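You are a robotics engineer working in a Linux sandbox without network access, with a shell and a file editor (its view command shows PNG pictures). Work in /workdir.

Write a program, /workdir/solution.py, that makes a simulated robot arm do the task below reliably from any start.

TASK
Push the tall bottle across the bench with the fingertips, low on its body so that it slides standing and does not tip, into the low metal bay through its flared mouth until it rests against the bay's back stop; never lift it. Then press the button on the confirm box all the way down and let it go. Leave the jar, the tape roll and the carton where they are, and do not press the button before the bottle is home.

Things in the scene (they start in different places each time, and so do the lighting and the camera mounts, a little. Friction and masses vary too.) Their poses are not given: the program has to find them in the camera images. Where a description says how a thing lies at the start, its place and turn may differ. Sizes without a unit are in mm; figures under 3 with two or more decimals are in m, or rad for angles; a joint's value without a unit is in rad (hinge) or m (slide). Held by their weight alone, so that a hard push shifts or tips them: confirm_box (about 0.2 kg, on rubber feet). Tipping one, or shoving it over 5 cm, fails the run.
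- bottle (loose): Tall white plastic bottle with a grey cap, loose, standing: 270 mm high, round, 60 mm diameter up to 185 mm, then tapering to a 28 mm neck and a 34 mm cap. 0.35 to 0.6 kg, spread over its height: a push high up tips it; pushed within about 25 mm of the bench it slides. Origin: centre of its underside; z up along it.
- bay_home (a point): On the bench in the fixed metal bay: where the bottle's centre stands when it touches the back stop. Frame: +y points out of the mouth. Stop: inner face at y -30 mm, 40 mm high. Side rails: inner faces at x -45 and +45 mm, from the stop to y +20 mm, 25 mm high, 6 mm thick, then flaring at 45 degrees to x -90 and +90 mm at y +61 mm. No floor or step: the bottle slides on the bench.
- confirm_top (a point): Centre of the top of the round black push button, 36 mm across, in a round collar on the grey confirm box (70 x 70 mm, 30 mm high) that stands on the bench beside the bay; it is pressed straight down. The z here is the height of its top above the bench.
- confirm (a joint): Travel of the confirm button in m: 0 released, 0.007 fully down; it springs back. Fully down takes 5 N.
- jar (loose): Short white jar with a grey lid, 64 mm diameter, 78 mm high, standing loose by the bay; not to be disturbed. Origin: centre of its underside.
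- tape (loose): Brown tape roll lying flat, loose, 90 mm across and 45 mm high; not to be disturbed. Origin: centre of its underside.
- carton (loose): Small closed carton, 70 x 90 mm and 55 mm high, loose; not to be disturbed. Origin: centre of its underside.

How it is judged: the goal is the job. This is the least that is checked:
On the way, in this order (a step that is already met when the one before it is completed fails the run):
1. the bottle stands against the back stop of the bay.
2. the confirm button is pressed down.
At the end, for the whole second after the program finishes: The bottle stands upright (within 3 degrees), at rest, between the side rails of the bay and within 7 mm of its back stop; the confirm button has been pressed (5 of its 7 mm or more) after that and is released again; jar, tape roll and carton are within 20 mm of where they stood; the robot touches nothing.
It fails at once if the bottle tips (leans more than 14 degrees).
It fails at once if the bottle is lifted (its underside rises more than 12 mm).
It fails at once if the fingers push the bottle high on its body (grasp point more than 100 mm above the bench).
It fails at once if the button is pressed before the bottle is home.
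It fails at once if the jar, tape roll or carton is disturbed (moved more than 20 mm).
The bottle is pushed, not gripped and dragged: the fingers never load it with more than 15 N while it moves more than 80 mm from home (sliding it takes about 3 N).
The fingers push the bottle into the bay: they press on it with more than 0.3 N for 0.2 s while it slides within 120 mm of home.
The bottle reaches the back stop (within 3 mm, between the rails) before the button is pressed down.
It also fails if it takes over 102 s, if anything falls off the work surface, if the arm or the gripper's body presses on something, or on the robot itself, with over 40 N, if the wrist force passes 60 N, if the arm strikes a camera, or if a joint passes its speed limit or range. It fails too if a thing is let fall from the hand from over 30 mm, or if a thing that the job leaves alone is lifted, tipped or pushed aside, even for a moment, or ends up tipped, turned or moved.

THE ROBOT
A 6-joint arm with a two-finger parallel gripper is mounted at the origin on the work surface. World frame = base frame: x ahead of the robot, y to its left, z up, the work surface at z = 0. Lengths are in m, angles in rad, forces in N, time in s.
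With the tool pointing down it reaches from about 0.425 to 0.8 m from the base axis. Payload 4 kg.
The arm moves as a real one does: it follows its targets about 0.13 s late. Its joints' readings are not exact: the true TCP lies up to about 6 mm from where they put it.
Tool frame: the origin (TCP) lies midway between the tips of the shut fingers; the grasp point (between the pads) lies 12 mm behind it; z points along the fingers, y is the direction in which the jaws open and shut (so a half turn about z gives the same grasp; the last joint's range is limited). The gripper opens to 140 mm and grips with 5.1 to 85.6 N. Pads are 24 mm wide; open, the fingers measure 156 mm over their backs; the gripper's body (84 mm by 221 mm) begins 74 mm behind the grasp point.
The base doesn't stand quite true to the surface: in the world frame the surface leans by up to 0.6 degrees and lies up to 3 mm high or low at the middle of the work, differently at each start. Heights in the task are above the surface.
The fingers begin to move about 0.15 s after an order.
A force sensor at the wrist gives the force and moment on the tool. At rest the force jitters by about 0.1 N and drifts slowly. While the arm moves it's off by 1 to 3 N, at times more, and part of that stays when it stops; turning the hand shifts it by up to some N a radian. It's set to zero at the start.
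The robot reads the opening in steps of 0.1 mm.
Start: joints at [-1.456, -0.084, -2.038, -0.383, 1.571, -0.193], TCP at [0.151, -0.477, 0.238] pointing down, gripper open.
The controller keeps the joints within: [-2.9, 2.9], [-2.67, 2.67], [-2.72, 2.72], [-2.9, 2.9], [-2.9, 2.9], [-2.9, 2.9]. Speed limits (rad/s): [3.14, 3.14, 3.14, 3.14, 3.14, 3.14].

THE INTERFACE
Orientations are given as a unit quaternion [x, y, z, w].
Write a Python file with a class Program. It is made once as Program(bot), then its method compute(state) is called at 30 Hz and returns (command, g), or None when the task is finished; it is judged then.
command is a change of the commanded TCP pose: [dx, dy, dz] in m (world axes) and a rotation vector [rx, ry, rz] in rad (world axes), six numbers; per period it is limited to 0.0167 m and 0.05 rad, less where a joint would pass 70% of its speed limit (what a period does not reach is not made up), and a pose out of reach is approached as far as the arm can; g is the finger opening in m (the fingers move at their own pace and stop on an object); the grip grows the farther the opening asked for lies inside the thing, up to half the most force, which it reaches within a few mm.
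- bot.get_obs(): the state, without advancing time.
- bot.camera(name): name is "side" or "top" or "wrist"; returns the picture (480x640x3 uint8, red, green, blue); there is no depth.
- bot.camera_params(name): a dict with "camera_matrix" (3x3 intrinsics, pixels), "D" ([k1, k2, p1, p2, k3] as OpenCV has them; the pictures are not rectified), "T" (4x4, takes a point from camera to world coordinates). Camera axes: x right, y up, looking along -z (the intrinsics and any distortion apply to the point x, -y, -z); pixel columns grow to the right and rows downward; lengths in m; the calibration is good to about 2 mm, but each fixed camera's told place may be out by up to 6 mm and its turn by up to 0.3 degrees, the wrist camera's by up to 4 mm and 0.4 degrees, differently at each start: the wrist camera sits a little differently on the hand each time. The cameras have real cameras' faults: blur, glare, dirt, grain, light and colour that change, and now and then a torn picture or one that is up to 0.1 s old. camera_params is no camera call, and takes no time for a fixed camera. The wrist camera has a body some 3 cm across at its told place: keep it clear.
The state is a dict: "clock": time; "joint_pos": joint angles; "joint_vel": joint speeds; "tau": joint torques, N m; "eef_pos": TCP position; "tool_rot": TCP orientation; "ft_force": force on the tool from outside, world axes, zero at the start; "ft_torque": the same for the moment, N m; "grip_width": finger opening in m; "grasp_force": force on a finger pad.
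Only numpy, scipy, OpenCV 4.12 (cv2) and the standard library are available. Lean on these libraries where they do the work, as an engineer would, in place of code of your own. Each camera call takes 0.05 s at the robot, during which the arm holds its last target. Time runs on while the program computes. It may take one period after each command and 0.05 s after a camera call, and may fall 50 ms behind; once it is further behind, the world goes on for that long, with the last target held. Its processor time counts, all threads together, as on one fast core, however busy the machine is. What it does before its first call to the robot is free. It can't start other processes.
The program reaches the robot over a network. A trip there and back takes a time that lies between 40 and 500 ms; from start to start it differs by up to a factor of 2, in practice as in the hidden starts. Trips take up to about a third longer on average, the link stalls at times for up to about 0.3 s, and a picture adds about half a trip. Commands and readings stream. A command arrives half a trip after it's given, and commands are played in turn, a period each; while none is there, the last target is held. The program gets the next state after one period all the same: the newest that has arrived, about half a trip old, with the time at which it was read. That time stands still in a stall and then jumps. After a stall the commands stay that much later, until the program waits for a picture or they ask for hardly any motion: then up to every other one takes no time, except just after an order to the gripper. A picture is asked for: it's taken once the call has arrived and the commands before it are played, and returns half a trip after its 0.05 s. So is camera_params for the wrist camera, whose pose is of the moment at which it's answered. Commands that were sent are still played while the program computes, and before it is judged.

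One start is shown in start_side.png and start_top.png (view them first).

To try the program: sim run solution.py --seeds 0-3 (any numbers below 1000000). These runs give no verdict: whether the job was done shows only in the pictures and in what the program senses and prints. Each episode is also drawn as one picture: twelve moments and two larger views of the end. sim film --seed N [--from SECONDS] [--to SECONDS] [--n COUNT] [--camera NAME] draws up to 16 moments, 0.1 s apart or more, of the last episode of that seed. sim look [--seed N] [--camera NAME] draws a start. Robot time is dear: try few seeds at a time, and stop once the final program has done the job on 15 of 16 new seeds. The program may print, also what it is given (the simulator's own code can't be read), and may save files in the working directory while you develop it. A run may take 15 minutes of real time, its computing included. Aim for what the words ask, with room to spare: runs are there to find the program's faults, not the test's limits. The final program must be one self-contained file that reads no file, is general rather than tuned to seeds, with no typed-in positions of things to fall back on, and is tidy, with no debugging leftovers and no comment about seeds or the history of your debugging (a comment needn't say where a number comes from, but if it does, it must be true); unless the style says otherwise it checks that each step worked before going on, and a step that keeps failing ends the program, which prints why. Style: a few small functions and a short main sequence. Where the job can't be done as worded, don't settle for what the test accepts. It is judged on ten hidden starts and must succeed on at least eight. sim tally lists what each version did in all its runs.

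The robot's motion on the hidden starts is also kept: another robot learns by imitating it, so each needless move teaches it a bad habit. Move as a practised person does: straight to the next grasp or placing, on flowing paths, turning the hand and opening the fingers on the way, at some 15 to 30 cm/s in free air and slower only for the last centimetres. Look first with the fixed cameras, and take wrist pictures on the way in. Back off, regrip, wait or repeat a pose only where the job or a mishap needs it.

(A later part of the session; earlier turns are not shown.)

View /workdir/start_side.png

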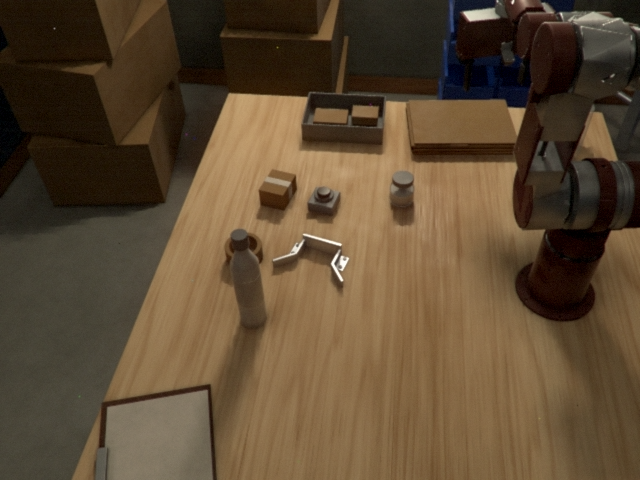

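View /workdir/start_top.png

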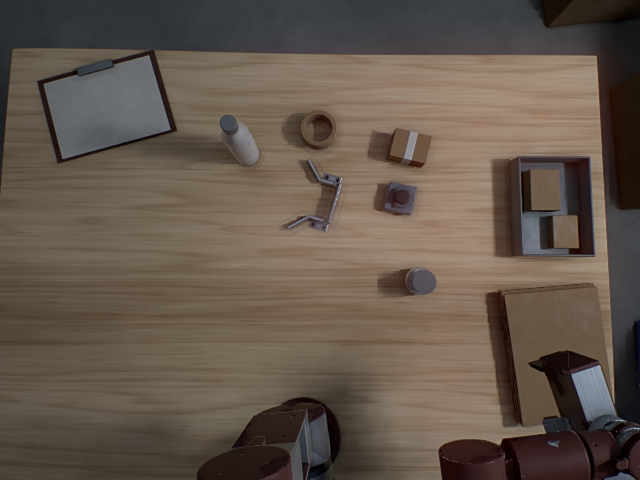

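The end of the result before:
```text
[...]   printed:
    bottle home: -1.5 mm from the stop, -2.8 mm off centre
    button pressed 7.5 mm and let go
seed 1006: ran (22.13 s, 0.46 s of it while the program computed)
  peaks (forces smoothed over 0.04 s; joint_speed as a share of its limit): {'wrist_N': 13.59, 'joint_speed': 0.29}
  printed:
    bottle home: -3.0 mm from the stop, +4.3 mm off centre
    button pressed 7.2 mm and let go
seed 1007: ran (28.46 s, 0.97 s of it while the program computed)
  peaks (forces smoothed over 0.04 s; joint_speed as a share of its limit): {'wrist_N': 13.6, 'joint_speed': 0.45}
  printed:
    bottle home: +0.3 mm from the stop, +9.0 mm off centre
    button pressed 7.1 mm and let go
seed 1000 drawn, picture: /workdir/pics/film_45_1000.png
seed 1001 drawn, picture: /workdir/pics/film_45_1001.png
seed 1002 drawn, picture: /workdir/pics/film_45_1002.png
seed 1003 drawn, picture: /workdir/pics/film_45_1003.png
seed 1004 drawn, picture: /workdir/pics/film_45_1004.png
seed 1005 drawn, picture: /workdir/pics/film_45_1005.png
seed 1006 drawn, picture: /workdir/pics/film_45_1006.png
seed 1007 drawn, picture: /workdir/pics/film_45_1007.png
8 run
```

```bash
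cd /workdir; cat > ends.sh <<'E'
for s in "$@"; do p=$(sim film --seed $s --camera top --n 2 | awk '{print $2}'); cp $p looks/end_$s.png; done
E
bash ends.sh 1000 1001 1002 1003 1004 1005 1006 1007; python3 -c "
import cv2,numpy as np
A=[cv2.imread(f'looks/end_{s}.png') for s in range(1000,1008)]; print(A[0].shape)
cv2.imwrite('m.png',np.vstack([np.hstack(A[k:k+2]) for k in range(0,8,2)]))"
```

View /workdir/m.png

View /workdir/pics/film_45_1007.png

```text
(450, 1200, 3)
```

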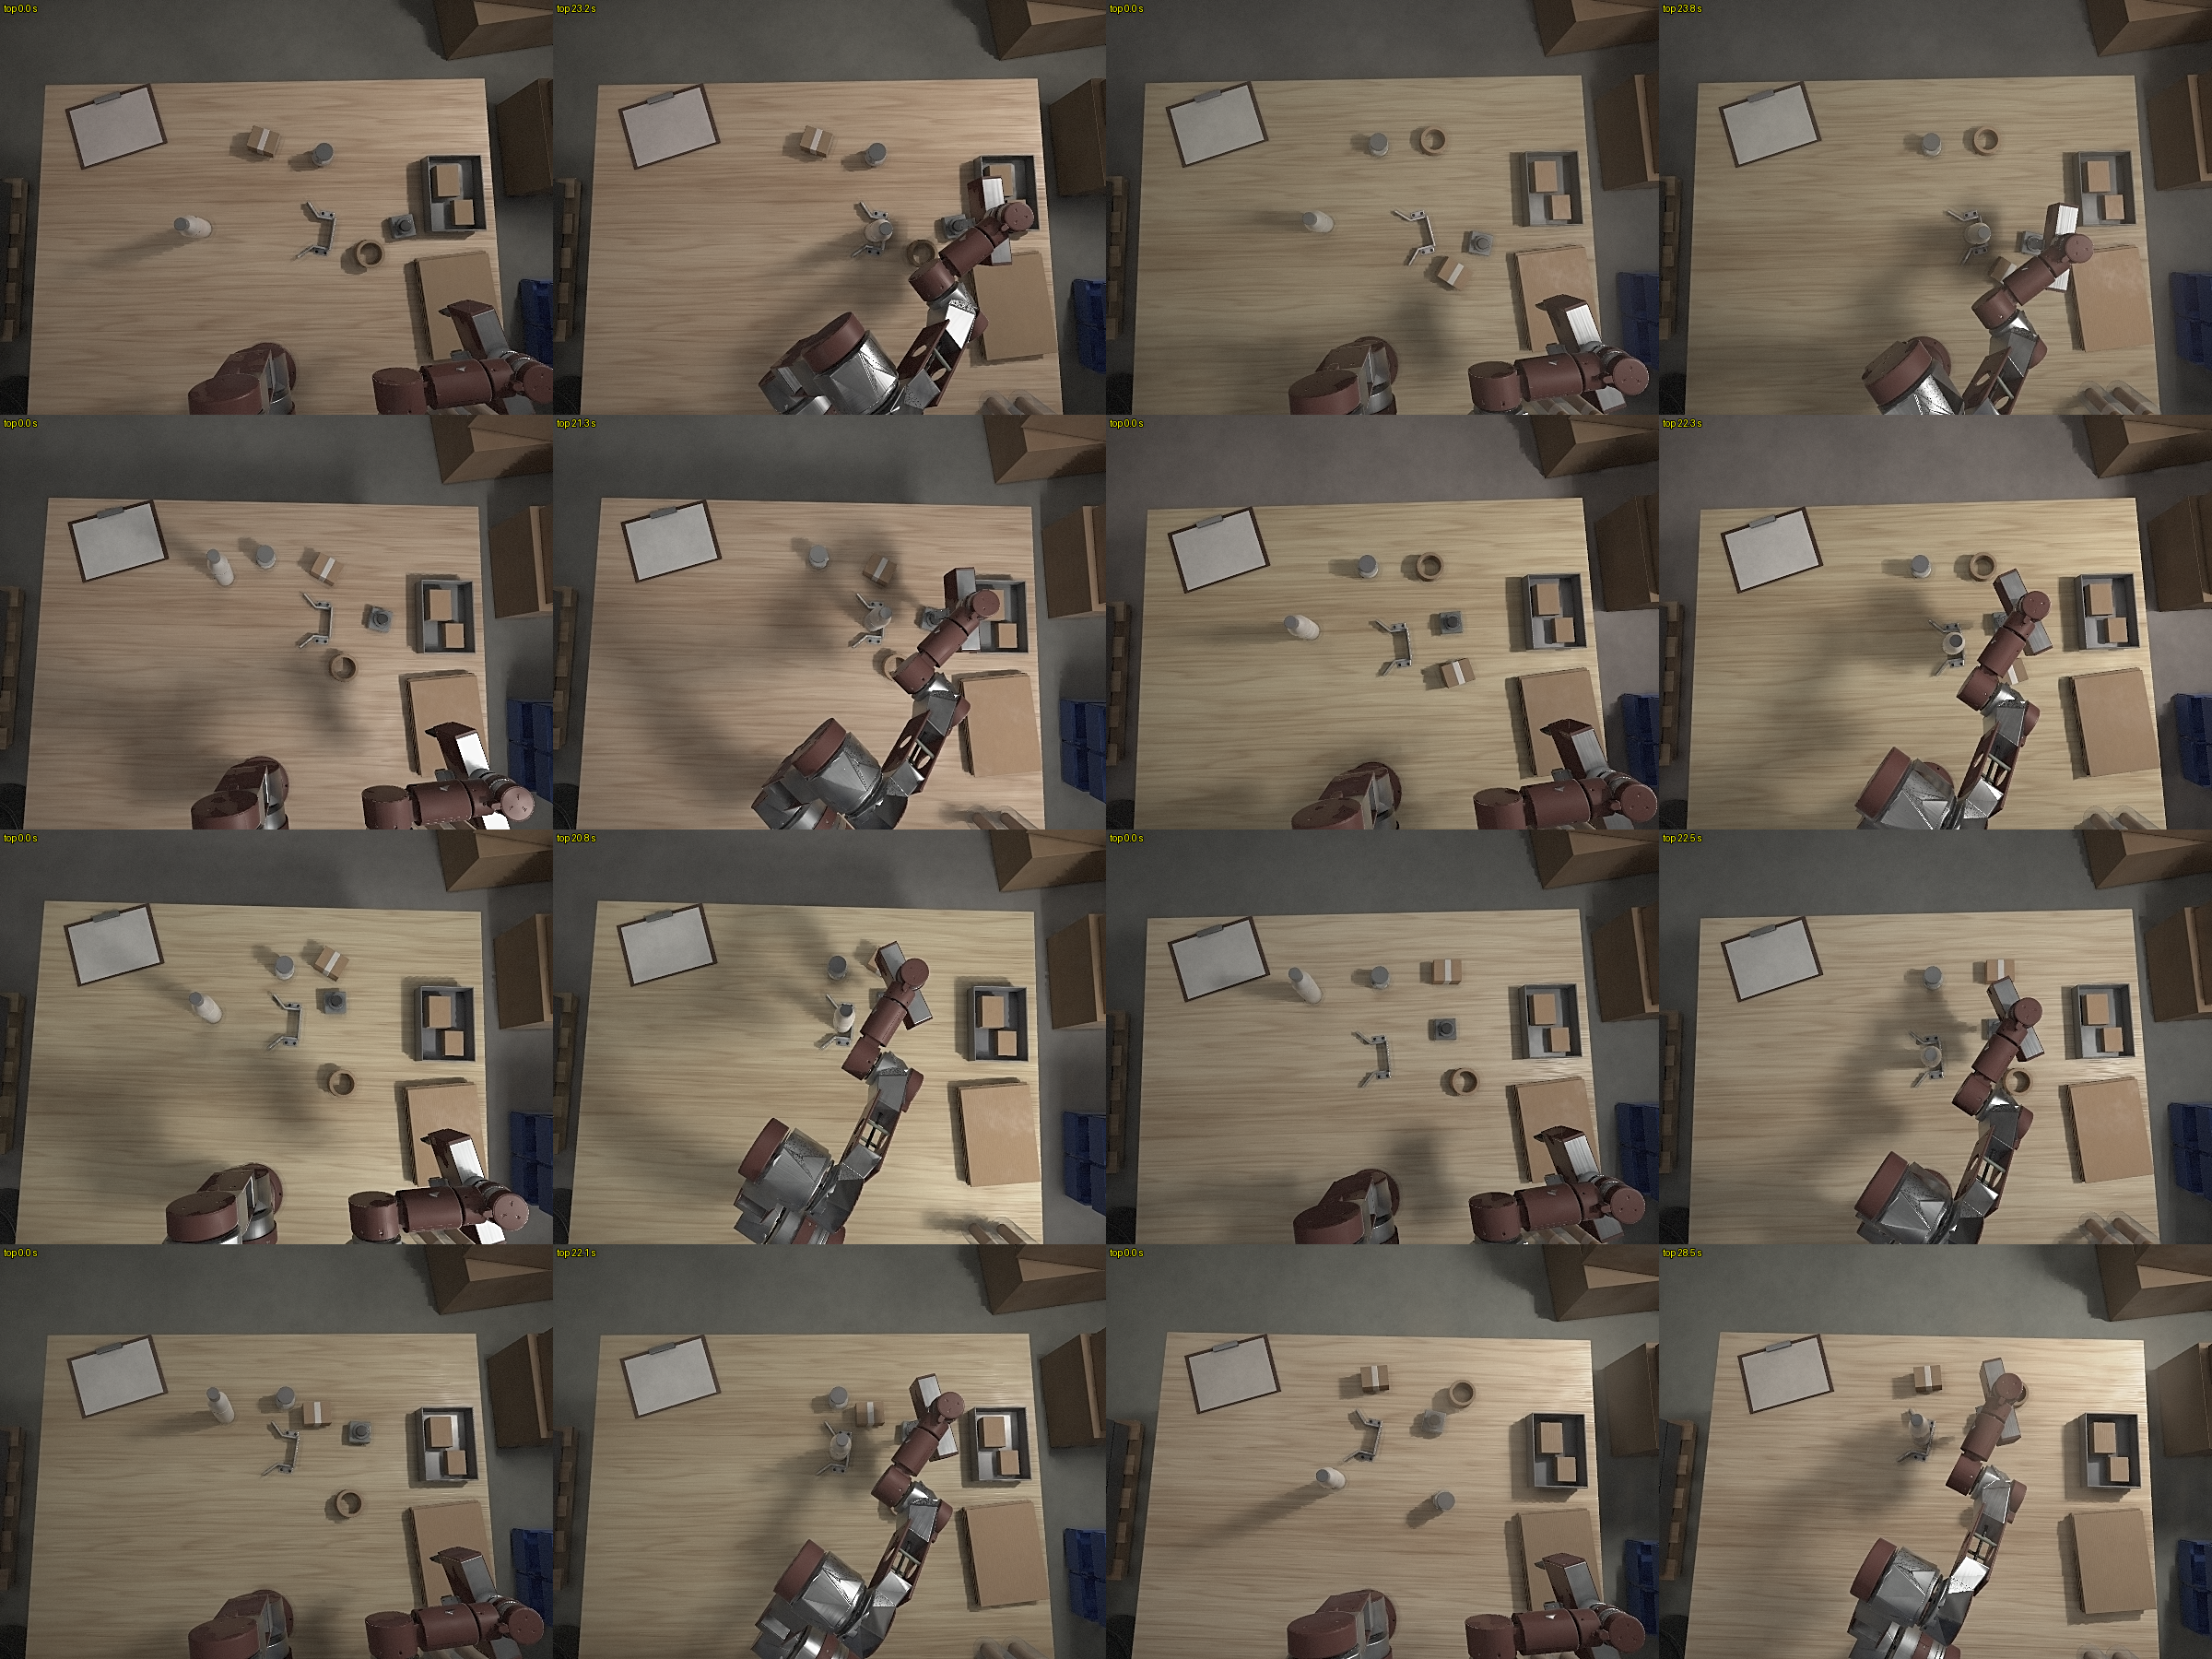

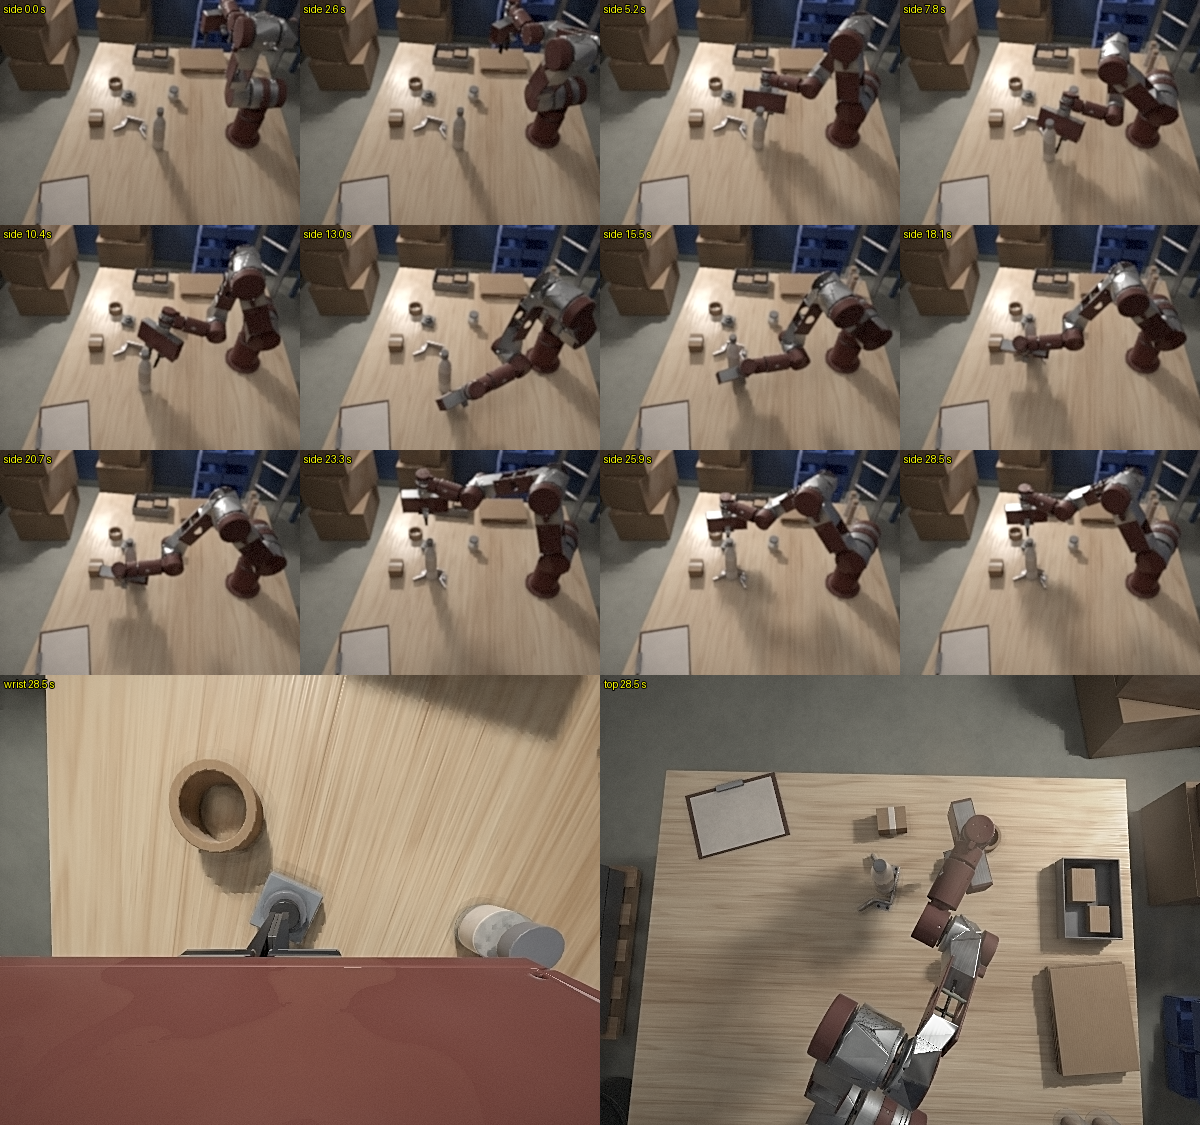

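```bash
cd /workdir; sim run solution.py --seeds 1008-1015 | grep -v drawn; bash ends.sh 1008 1009 1010 1011 1012 1013 1014 1015; python3 -c "
import cv2,numpy as np
A=[cv2.imread(f'looks/end_{s}.png') for s in range(1008,1016)]
cv2.imwrite('m.png',np.vstack([np.hstack(A[k:k+2]) for k in range(0,8,2)]))"; cp $(sim film --seed 1002 --from 7 --to 14.5 --n 16 --camera wrist | awk '{print $2}') m2.png; sim tally | tail -8
```

View /workdir/m.png

View /workdir/m2.png

```text
seed 1008: ran (22.73 s, 0.48 s of it while the program computed)
  peaks (forces smoothed over 0.04 s; joint_speed as a share of its limit): {'wrist_N': 20.38, 'joint_speed': 0.4}
  printed:
    bottle home: -0.8 mm from the stop, -0.2 mm off centre
    button pressed 7.5 mm and let go
seed 1009: ran (19.92 s, 0.58 s of it while the program computed)
  peaks (forces smoothed over 0.04 s; joint_speed as a share of its limit): {'wrist_N': 15.21, 'joint_speed': 0.32}
  printed:
    bottle home: -0.9 mm from the stop, +0.8 mm off centre
    button pressed 7.4 mm and let go
seed 1010: ran (21.61 s, 0.53 s of it while the program computed)
  peaks (forces smoothed over 0.04 s; joint_speed as a share of its limit): {'wrist_N': 24.03, 'joint_speed': 0.44}
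  printed:
    bottle home: -0.5 mm from the stop, -4.0 mm off centre
    button pressed 7.2 mm and let go
seed 1011: ran (22.1 s, 0.56 s of it while the program computed)
  peaks (forces smoothed over 0.04 s; joint_speed as a share of its limit): {'wrist_N': 21.3, 'joint_speed': 0.29}
  printed:
    bottle home: -0.4 mm from the stop, +0.6 mm off centre
    button pressed 7.2 mm and let go
seed 1012: ran (22.24 s, 0.53 s of it while the program computed)
  peaks (forces smoothed over 0.04 s; joint_speed as a share of its limit): {'wrist_N': 22.82, 'joint_speed': 0.41}
  printed:
    bottle home: +1.0 mm from the stop, +1.4 mm off centre
    button pressed 7.2 mm and let go
seed 1013: ran (20.89 s, 0.63 s of it while the program computed)
  peaks (forces smoothed over 0.04 s; joint_speed as a share of its limit): {'wrist_N': 19.55, 'joint_speed': 0.33}
  printed:
    bottle home: -0.7 mm from the stop, +1.4 mm off centre
    button pressed 7.5 mm and let go
seed 1014: ran (20.77 s, 0.49 s of it while the program computed)
  peaks (forces smoothed over 0.04 s; joint_speed as a share of its limit): {'wrist_N': 22.94, 'joint_speed': 0.39}
  printed:
    bottle home: +0.4 mm from the stop, -0.0 mm off centre
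    button pressed 7.2 mm and let go
seed 1015: ran (23.9 s, 0.61 s of it while the program computed)
  peaks (forces smoothed over 0.04 s; joint_speed as a share of its limit): {'wrist_N': 18.42, 'joint_speed': 0.37}
  printed:
    bottle home: -2.8 mm from the stop, -2.5 mm off centre
    button pressed 7.2 mm and let go
8 run
version 7, dbg_run.py: 2 runs, on seeds 0-1; peak wrist force 24 N, highest fall 0 mm, largest shift of a thing to be left alone 0 mm
version 8, dbg_run.py: 4 runs, on seeds 115,137,142,147; peak wrist force 29 N, highest fall 0 mm, largest shift of a thing to be left alone 0 mm
version 9, inj20.py: 1 runs, on seeds 119; peak wrist force 3 N, highest fall 0 mm, largest shift of a thing to be left alone 0 mm
version 10, inj150.py: 1 runs, on seeds 122; peak wrist force 4 N, highest fall 0 mm, largest shift of a thing to be left alone 0 mm
version 11, dbg_run.py: 2 runs, on seeds 100,103; peak wrist force 26 N, highest fall 0 mm, largest shift of a thing to be left alone 0 mm
version 12, inj150.py: 1 runs, on seeds 122; peak wrist force 17 N, highest fall 0 mm, largest shift of a thing to be left alone 0 mm
version 13, inj20.py: 1 runs, on seeds 119; peak wrist force 14 N, highest fall 0 mm, largest shift of a thing to be left alone 0 mm
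version 14, solution.py as it stands: 16 runs, on seeds 1000-1015; peak wrist force 29 N, highest fall 0 mm, largest shift of a thing to be left alone 0 mm
```

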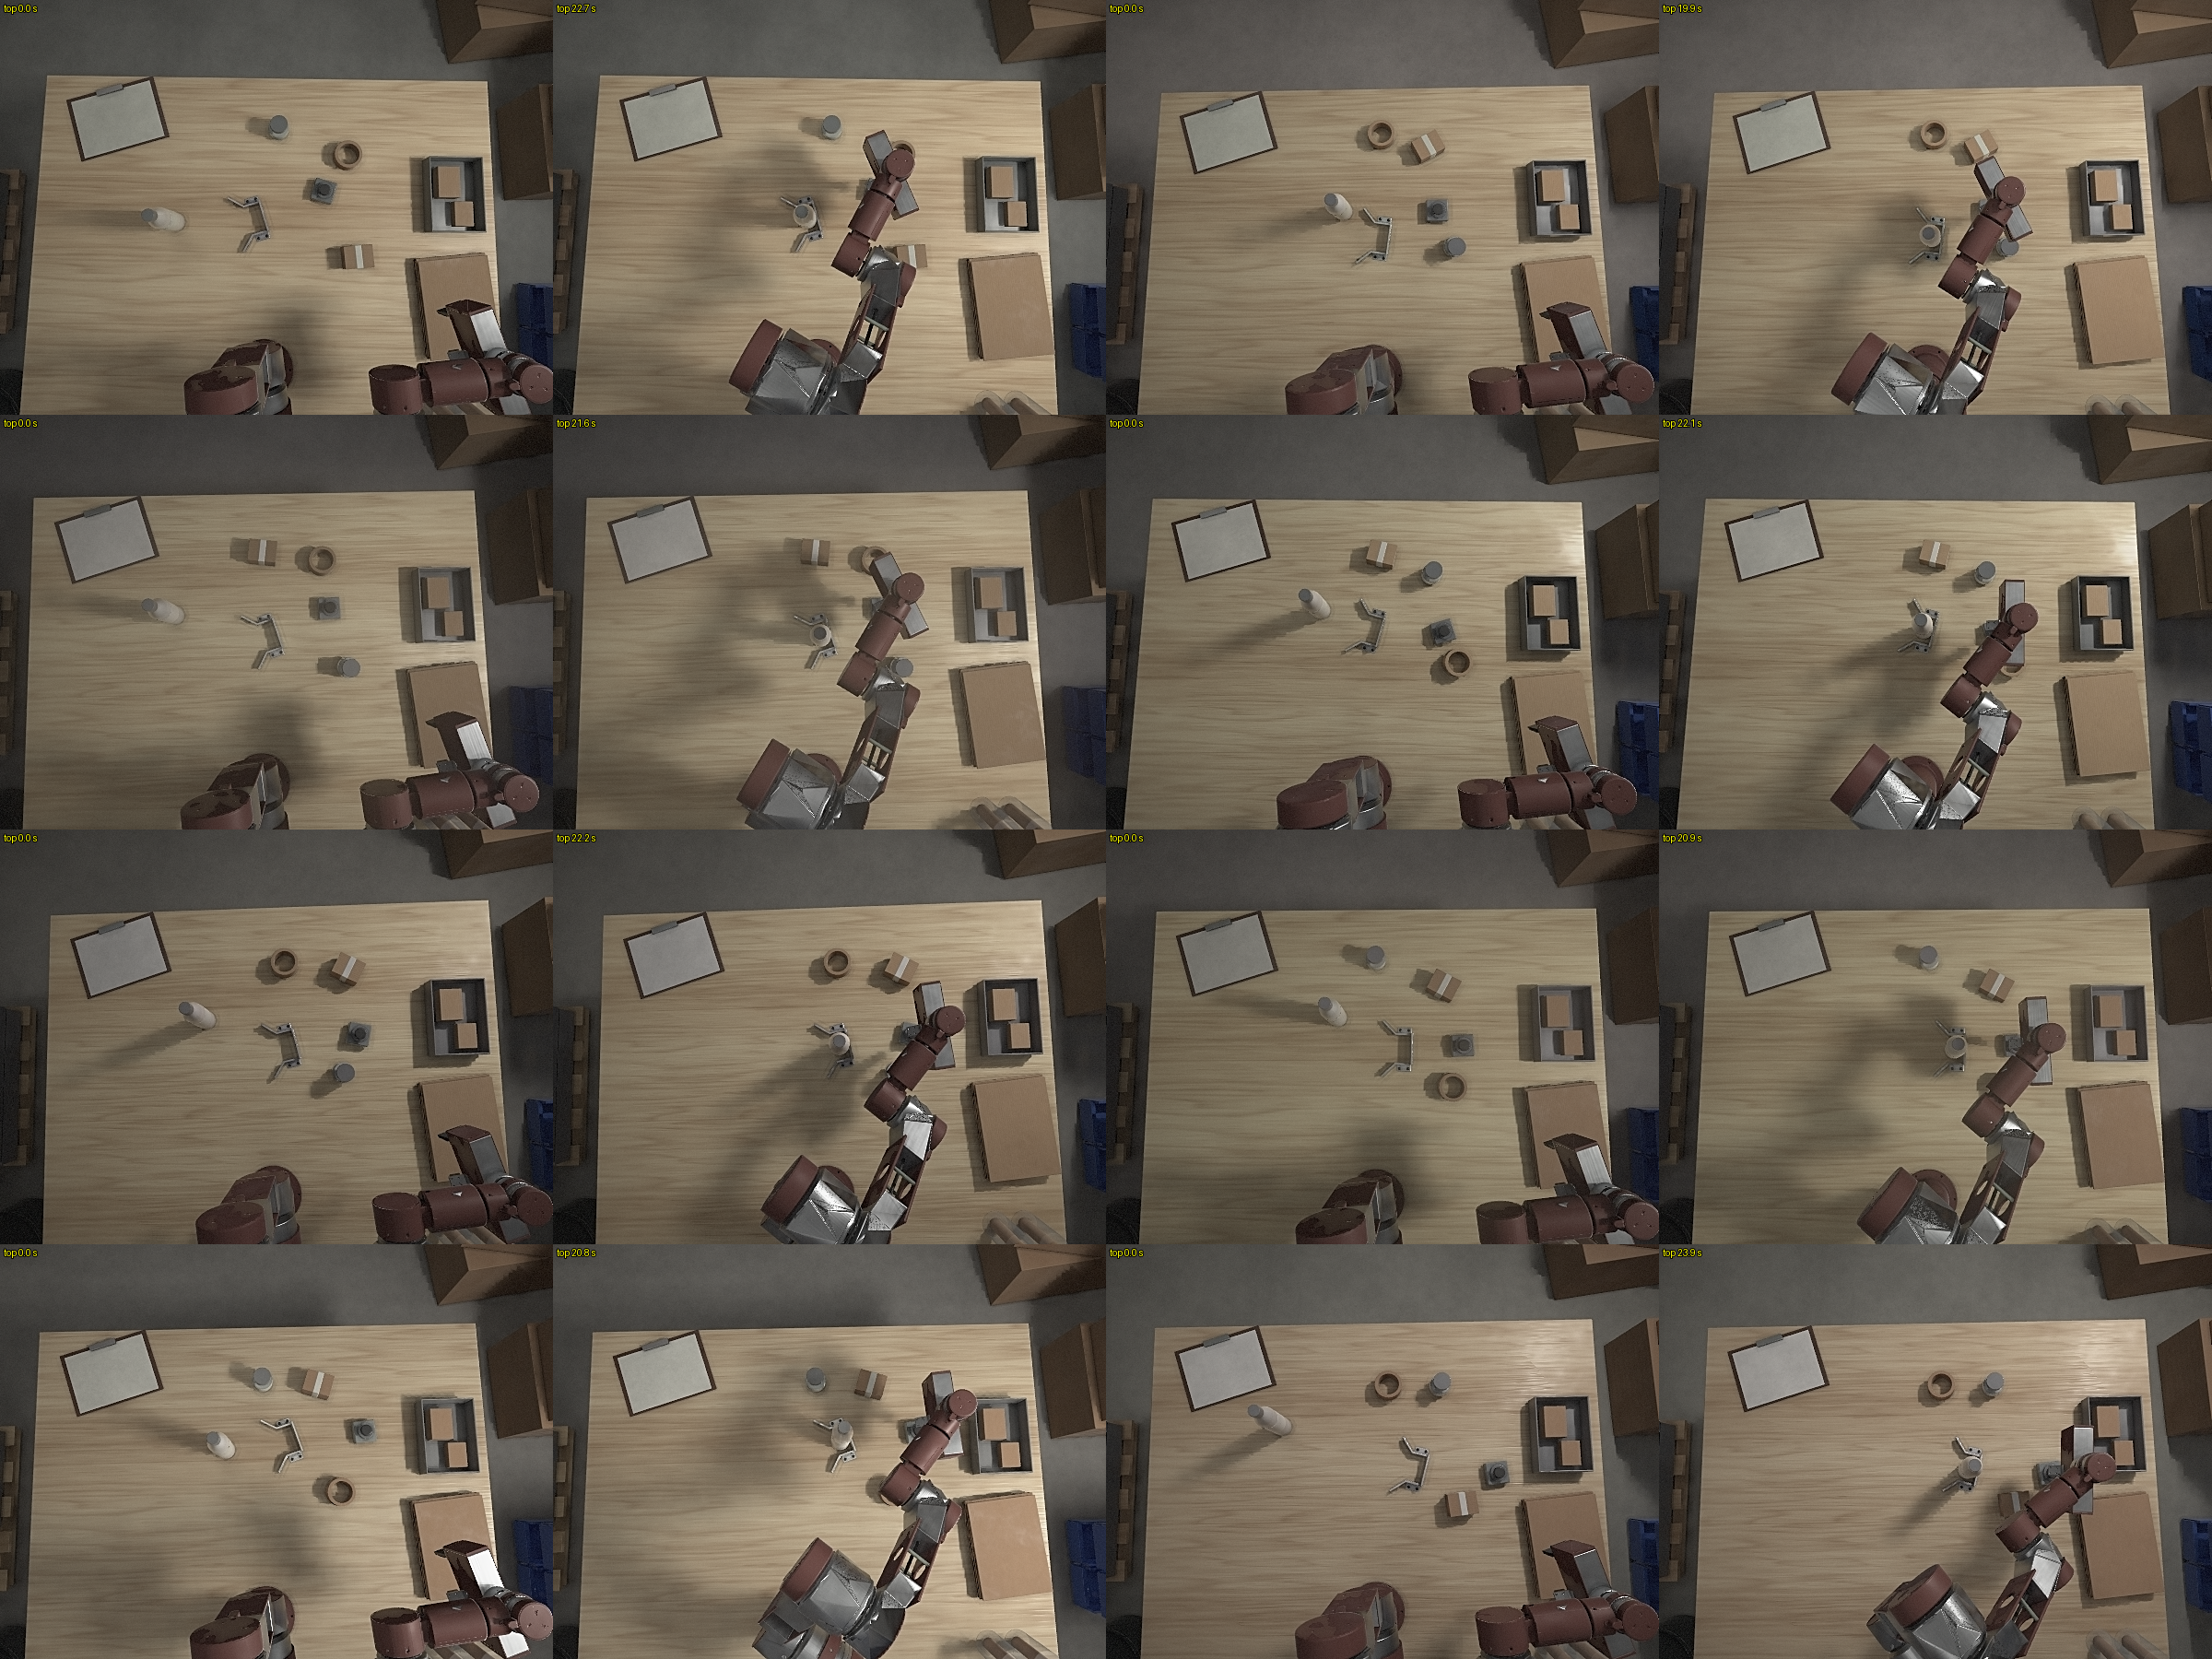

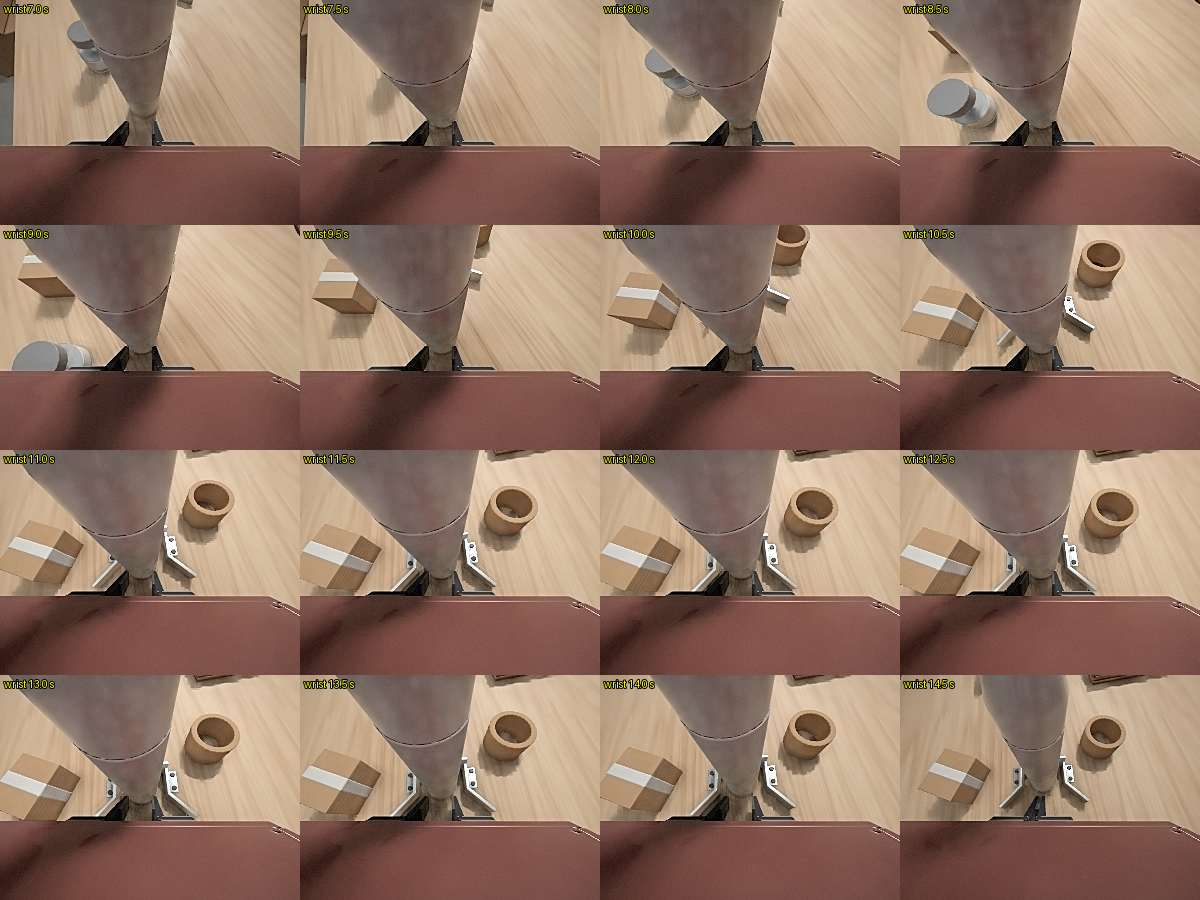

